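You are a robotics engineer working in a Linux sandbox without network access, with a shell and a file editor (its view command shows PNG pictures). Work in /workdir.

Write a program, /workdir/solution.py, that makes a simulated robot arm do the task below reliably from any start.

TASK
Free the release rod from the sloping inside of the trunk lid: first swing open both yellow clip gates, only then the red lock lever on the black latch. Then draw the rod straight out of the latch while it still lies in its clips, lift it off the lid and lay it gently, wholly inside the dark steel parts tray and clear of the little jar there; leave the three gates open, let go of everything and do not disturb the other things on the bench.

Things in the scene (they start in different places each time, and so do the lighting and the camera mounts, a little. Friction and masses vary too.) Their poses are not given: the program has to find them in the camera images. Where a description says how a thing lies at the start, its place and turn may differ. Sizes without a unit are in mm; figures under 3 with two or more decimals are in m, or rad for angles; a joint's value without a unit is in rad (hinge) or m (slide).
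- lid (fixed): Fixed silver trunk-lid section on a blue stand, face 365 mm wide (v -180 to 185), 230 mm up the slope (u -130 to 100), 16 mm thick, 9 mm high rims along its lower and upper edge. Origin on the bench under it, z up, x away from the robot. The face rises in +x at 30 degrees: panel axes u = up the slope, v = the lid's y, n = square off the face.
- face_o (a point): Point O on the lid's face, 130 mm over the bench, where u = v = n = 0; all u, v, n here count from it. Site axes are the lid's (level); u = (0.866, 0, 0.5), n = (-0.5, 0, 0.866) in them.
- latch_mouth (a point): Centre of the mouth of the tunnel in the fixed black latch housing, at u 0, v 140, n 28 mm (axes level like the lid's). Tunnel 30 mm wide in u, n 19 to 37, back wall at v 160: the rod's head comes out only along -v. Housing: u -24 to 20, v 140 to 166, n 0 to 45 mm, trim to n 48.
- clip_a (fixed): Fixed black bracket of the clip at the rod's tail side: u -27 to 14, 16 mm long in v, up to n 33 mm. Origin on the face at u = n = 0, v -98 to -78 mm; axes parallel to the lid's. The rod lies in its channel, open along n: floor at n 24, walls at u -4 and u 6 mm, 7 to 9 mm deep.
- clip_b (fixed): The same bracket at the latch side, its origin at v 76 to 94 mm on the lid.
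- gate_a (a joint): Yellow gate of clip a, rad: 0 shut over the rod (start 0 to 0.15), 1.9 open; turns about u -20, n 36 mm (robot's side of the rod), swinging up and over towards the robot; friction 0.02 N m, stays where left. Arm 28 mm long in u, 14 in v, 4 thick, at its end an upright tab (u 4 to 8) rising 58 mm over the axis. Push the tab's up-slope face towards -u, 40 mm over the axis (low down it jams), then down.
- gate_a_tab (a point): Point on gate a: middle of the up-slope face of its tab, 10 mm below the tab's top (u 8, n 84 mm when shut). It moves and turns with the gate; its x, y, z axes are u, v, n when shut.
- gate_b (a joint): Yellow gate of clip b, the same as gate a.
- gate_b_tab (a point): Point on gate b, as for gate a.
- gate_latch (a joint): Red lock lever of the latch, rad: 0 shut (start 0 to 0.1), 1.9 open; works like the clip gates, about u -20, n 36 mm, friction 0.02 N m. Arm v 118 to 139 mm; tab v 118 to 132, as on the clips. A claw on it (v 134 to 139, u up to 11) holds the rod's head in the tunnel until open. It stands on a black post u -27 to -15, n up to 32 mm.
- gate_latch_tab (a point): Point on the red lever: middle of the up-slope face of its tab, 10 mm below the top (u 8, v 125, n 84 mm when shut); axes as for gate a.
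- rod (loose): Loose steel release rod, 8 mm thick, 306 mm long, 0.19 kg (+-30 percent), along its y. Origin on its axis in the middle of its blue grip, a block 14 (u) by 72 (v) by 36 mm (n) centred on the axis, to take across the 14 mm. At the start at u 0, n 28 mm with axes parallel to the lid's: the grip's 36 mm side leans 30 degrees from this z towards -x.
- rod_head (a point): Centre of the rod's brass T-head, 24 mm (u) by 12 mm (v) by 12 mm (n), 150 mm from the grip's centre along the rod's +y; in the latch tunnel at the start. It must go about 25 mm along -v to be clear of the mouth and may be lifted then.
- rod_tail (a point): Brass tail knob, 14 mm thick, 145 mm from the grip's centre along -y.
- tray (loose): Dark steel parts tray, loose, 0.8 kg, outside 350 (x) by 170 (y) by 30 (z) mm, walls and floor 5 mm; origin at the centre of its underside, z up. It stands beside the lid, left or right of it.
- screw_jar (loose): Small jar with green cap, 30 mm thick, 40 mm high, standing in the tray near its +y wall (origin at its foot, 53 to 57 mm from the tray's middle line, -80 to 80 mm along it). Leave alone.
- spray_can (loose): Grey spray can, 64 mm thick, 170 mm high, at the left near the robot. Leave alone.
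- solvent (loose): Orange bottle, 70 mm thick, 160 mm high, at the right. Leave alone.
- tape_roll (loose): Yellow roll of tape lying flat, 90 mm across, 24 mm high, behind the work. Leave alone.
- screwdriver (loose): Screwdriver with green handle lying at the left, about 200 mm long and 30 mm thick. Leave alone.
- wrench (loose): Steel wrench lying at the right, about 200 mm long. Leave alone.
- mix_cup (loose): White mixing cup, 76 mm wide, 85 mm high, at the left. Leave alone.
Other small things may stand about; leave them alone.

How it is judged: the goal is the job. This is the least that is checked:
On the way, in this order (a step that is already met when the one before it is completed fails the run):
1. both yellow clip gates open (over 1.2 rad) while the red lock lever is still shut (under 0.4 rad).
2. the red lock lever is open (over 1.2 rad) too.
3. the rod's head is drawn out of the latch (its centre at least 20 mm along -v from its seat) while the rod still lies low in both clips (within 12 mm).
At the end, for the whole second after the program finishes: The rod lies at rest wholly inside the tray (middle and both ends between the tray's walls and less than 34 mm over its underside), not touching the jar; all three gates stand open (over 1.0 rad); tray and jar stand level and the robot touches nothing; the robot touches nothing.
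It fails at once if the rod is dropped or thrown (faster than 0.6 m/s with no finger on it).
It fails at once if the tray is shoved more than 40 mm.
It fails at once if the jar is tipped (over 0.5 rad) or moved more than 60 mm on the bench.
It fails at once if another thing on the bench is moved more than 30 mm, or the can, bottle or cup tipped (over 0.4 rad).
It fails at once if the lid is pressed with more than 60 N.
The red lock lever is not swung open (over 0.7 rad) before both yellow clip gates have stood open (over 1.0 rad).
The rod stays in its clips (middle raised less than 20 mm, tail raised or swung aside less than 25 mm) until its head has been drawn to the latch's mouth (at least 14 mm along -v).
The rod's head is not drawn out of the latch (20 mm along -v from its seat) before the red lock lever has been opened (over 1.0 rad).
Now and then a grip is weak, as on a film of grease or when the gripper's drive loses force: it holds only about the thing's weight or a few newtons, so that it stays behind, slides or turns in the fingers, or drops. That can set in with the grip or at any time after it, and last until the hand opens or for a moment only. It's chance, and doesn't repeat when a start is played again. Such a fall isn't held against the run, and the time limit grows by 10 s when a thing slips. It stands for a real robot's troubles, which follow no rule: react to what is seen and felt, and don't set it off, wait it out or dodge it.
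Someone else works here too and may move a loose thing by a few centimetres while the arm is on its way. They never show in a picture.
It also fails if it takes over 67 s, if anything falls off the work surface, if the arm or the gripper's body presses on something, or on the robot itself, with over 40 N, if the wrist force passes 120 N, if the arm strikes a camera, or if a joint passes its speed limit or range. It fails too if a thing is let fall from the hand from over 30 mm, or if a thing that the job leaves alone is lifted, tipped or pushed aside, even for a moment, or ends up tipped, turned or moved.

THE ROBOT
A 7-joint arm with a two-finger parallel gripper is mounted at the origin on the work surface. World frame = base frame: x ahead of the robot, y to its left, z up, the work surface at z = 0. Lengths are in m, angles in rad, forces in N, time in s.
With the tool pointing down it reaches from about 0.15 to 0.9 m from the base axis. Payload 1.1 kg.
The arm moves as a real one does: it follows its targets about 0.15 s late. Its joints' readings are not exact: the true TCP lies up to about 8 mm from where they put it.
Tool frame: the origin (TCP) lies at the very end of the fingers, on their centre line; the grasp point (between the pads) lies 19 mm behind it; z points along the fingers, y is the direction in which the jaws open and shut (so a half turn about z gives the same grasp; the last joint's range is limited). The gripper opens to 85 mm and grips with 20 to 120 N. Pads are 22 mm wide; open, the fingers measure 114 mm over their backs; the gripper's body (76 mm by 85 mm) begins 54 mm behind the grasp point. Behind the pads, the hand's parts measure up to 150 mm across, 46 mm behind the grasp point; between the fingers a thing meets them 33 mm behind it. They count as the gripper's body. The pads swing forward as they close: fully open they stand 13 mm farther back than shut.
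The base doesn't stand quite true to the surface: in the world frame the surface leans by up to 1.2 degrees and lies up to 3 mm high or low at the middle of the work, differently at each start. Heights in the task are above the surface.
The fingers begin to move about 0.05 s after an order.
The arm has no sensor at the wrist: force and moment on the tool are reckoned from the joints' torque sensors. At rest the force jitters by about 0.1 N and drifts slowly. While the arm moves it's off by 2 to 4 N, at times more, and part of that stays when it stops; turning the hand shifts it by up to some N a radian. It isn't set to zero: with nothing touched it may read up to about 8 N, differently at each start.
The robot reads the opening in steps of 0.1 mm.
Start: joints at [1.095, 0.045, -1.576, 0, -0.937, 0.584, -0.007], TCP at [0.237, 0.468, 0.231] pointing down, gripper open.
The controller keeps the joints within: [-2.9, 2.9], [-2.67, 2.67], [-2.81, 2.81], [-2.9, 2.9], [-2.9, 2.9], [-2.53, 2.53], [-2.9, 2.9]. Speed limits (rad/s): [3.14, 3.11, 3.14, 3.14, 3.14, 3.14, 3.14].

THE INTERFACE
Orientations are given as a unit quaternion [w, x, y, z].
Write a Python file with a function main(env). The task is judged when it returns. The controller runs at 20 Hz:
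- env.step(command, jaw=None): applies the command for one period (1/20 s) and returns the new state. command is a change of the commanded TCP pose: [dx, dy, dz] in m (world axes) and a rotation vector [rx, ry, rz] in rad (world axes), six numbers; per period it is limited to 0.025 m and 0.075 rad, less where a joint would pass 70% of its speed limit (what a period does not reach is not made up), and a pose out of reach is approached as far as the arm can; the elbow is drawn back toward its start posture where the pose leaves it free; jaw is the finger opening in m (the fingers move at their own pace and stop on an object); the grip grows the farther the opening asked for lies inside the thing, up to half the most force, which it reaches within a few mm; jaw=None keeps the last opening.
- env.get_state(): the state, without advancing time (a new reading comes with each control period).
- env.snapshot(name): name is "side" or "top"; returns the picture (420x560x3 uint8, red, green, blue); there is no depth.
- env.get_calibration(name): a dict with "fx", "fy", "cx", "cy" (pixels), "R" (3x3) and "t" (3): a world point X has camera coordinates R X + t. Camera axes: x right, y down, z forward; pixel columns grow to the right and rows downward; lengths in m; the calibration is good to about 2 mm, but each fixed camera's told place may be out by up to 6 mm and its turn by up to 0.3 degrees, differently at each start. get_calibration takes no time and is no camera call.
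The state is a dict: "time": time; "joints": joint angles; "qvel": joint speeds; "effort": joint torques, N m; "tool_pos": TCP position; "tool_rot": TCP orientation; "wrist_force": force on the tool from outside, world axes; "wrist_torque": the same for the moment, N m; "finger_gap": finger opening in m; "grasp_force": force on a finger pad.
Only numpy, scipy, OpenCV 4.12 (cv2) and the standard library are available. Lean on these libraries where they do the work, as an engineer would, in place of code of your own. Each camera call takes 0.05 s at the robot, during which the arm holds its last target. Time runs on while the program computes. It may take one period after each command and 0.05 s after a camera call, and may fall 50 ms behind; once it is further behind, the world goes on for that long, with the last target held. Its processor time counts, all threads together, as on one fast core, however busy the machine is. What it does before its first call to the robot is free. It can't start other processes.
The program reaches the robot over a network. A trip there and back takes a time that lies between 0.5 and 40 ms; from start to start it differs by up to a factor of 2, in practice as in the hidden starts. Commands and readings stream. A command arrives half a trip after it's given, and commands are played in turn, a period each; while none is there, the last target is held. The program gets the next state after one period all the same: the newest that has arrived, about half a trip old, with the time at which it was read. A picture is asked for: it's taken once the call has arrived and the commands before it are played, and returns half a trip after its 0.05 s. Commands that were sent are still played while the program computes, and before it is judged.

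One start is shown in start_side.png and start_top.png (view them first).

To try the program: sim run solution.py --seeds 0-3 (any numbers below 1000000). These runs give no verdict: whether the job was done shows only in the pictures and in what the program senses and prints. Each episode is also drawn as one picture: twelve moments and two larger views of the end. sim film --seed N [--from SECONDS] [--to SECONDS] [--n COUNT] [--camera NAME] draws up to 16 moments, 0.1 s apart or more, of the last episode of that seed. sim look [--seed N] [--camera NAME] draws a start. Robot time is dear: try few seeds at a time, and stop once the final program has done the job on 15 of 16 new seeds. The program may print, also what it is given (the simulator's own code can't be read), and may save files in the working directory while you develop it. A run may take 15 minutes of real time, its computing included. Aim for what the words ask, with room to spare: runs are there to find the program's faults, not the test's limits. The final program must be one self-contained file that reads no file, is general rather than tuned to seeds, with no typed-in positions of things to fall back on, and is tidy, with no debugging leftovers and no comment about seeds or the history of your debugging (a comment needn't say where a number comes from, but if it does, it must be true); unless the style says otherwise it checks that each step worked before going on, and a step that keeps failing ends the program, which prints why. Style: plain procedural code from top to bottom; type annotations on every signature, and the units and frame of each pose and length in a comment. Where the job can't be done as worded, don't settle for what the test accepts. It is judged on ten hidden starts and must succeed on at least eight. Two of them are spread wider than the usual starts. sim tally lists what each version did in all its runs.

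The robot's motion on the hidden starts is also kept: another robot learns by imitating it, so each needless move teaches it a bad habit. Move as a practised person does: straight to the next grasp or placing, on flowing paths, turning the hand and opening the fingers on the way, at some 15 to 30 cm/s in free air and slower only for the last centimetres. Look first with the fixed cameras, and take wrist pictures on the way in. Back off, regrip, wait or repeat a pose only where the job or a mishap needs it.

View /workdir/start_side.png

View /workdir/start_top.png

```bash
cd /workdir; ls -la; sim --help; sim run --help; sim film --help; sim look --help; nproc; python3 -V
```

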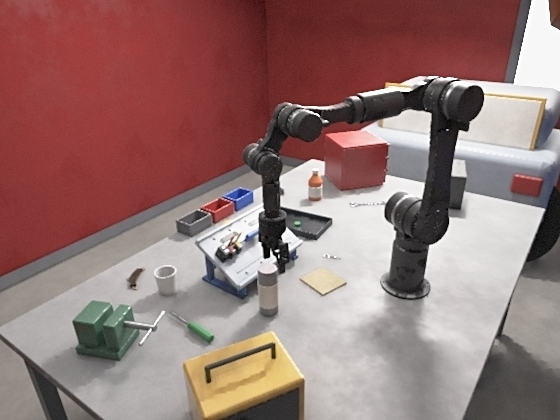

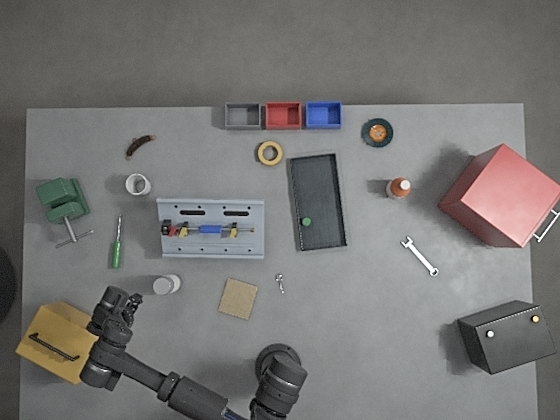

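```text
total 648
drwxr-xr-x  3 agent agent   4096 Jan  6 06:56 .
drwxr-xr-x 23 root  root    4096 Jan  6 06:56 ..
drwxr-xr-x  2 agent agent   4096 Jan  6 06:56 pics
-rw-r--r--  1 agent agent 326196 Jan  1  1970 start_side.png
-rw-r--r--  1 agent agent 322061 Jan  1  1970 start_top.png
usage: sim [-h] {run,look,film,tally} ...

positional arguments:
  {run,look,film,tally}

options:
  -h, --help            show this help message and exit
usage: sim run [-h] [--seeds SEEDS] [--film] program

positional arguments:
  program

options:
  -h, --help     show this help message and exit
  --seeds SEEDS
  --film
usage: sim film [-h] [--seed SEED] [--from START] [--to STOP] [--n N]
                [--camera CAMERA]

options:
  -h, --help       show this help message and exit
  --seed SEED
  --from START
  --to STOP
  --n N
  --camera CAMERA
usage: sim look [-h] [--seed SEED] [--camera CAMERA]

options:
  -h, --help       show this help message and exit
  --seed SEED
  --camera CAMERA
4
Python 3.13.15
```

```bash
cd /workdir; mkdir -p data; cat > grab.py <<'E'
import numpy as np, pickle, time, os
def main(env):
    d={}
    for n in ("top","side"):
        d[n]=env.snapshot(n); d[n+"_cal"]=env.get_calibration(n)
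    d["top2"]=env.snapshot("top")
    d["state"]=env.get_state()
    k=len([f for f in os.listdir("data") if f.startswith("g")])
    pickle.dump(d,open(f"data/g{k}.pkl","wb"))
    print(k,d["top_cal"],d["side_cal"],d["state"])
E
time sim run grab.py --seeds 0-1; ls data pics; sim look --seed 2; sim tally; python3 -c "import cv2,scipy,matplotlib"
```

```text
seed 0: ran (1.54 s)
  peaks (forces smoothed over 0.04 s; joint_speed as a share of its limit): {'wrist_N': 0.06, 'joint_speed': 0.0}
  printed:
    1 {'fx': 482.51699995054605, 'fy': 482.51699995054605, 'cx': 282.8821954829449, 'cy': 211.83688005659192, 'R': array([[-0.00735706, -0.99992151, -0.01014146],
           [-0.99729837,  0.00807826, -0.0730117 ],
           [ 0.07308789,  0.00957691, -0.99727952]]), 't': array([-0.01871734,  0.55964887,  1.75668946])} {'fx': 435.4219957760346, 'fy': 435.4219957760346, 'cx': 279.8693574271546, 'cy': 214.8841115301802, 'R': array([[-0.80054816, -0.59918923,  0.00974219],
           [-0.27734703,  0.35604124, -0.89236386],
           [ 0.5312262 , -0.71708221, -0.45121152]]), 't': array([0.42564378, 0.28017997, 1.5418331 ])} {'time': 0.225, 'joints': array([ 1.09450282e+00,  4.52189743e-02, -1.57625931e+00,  7.30501011e-05,
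           -9.36926102e-01,  5.84377608e-01, -7.49526993e-03]), 'qvel': array([ 0.00186766,  0.0009641 ,  0.00480898,  0.0001713 ,  0.00177151,
           -0.00052412,  0.00096122]), 'effort': array([  0.35333363, -24.46892687,  27.43942722,  -0.33186788,
             0.85652064,   0.60755834,  -0.09795887]), 'tool_pos': array([0.23704953, 0.46809493, 0.23071778]), 'tool_rot': array([ 2.76304881e-04,  8.52002714e-01,  5.23537028e-01, -5.27845797e-04]), 'wrist_force': array([ 1.64151168,  1.44199436, -2.82657181]), 'wrist_torque': array([ 0.14732137, -0.32860445, -0.09576423]), 'grasp_force': 0.0, 'finger_gap': 0.08537600000000001}
seed 1: ran (1.53 s)
  peaks (forces smoothed over 0.04 s; joint_speed as a share of its limit): {'wrist_N': 0.07, 'joint_speed': 0.0}
  printed:
    0 {'fx': 482.51699995054605, 'fy': 482.51699995054605, 'cx': 282.8821954829449, 'cy': 211.83688005659192, 'R': array([[-2.01924969e-02, -9.99793644e-01, -2.22100985e-03],
           [-9.97782773e-01,  2.02926933e-02, -6.33856842e-02],
           [ 6.34176744e-02,  9.36170134e-04, -9.97986634e-01]]), 't': array([0.00539755, 0.55558742, 1.78128568])} {'fx': 435.4219957760346, 'fy': 435.4219957760346, 'cx': 279.8693574271546, 'cy': 214.8841115301802, 'R': array([[-0.8130039 , -0.58223079, -0.00565482],
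           [-0.26071405,  0.37270028, -0.89057436],
           [ 0.52062736, -0.72256613, -0.45480252]]), 't': array([0.44095313, 0.26836248, 1.56380627])} {'time': 0.225, 'joints': array([ 1.09451890e+00,  4.52107523e-02, -1.57624116e+00,  8.58096094e-05,
           -9.36923616e-01,  5.84421399e-01, -7.48745463e-03]), 'qvel': array([4.21884995e-04, 8.48829521e-05, 4.89031234e-03, 1.01749546e-04,
           8.34774816e-04, 3.86555369e-04, 3.23968380e-04]), 'effort': array([  0.31129005, -30.71542614,  28.21183843,  -0.49908052,
             2.31447007,  -0.46282318,  -0.13949618]), 'tool_pos': array([0.23703543, 0.46809744, 0.23073138]), 'tool_rot': array([ 2.74717515e-04,  8.52000715e-01,  5.23540274e-01, -5.37526004e-04]), 'wrist_force': array([-0.26685958, -2.79368904, -1.01785897]), 'wrist_torque': array([-0.13883914,  0.046201  , -0.14563072]), 'grasp_force': 0.0, 'finger_gap': 0.08537600000000001}
2 run
data:
g0.pkl
g1.pkl

pics:
picture: /workdir/pics/look_1.png
version 1, grab.py: 2 runs, on seeds 0-1; peak wrist force 0 N, highest fall 0 mm, largest shift of a thing to be left alone 0 mm
The program as it stands hasn't run.

real	0m5.581s
user	0m0.038s
sys	0m0.001s
Traceback (most recent call last):
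  File "<string>", line 1, in <module>
    import cv2,scipy,matplotlib
ModuleNotFoundError: No module named 'matplotlib'
```

View /workdir/pics/look_1.png

```bash
cd /workdir; cat > v.py <<'E'
import pickle,cv2,numpy as np
ims=[]
for k in (0,1):
    d=pickle.load(open(f"data/g{k}.pkl","rb"))
    a=cv2.resize(d["top"][130:290,130:380],None,fx=4,fy=4,interpolation=cv2.INTER_CUBIC)
    b=cv2.resize(d["side"][170:330,160:360],None,fx=4,fy=4,interpolation=cv2.INTER_CUBIC)
    ims.append(np.hstack([a,b]))
    print(np.std(d["top"].astype(float)-d["top2"]))
cv2.imwrite("v.png",np.vstack(ims)[:,:,::-1])
E
python3 v.py; sim look --seed 2 --camera wrist; sim look --seed 3 --camera top; python3 -c "
import cv2,glob
for f in glob.glob('pics/*'): print(f,cv2.imread(f).shape)"
```

View /workdir/v.png

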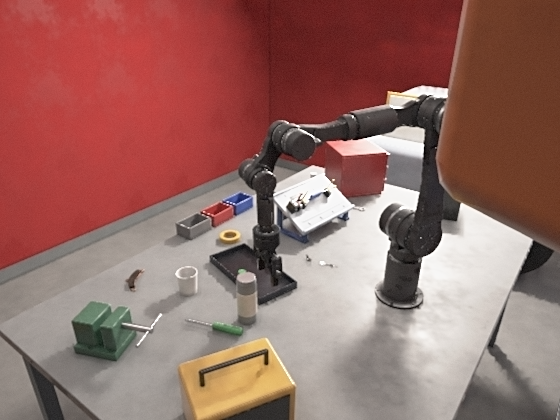

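```text
3.0827732990172745
2.9892280829464757
picture: /workdir/pics/look_3.png
pics/look_3.png (420, 560, 3)
pics/look_1.png (420, 560, 3)
refused: cameras: side, top
```

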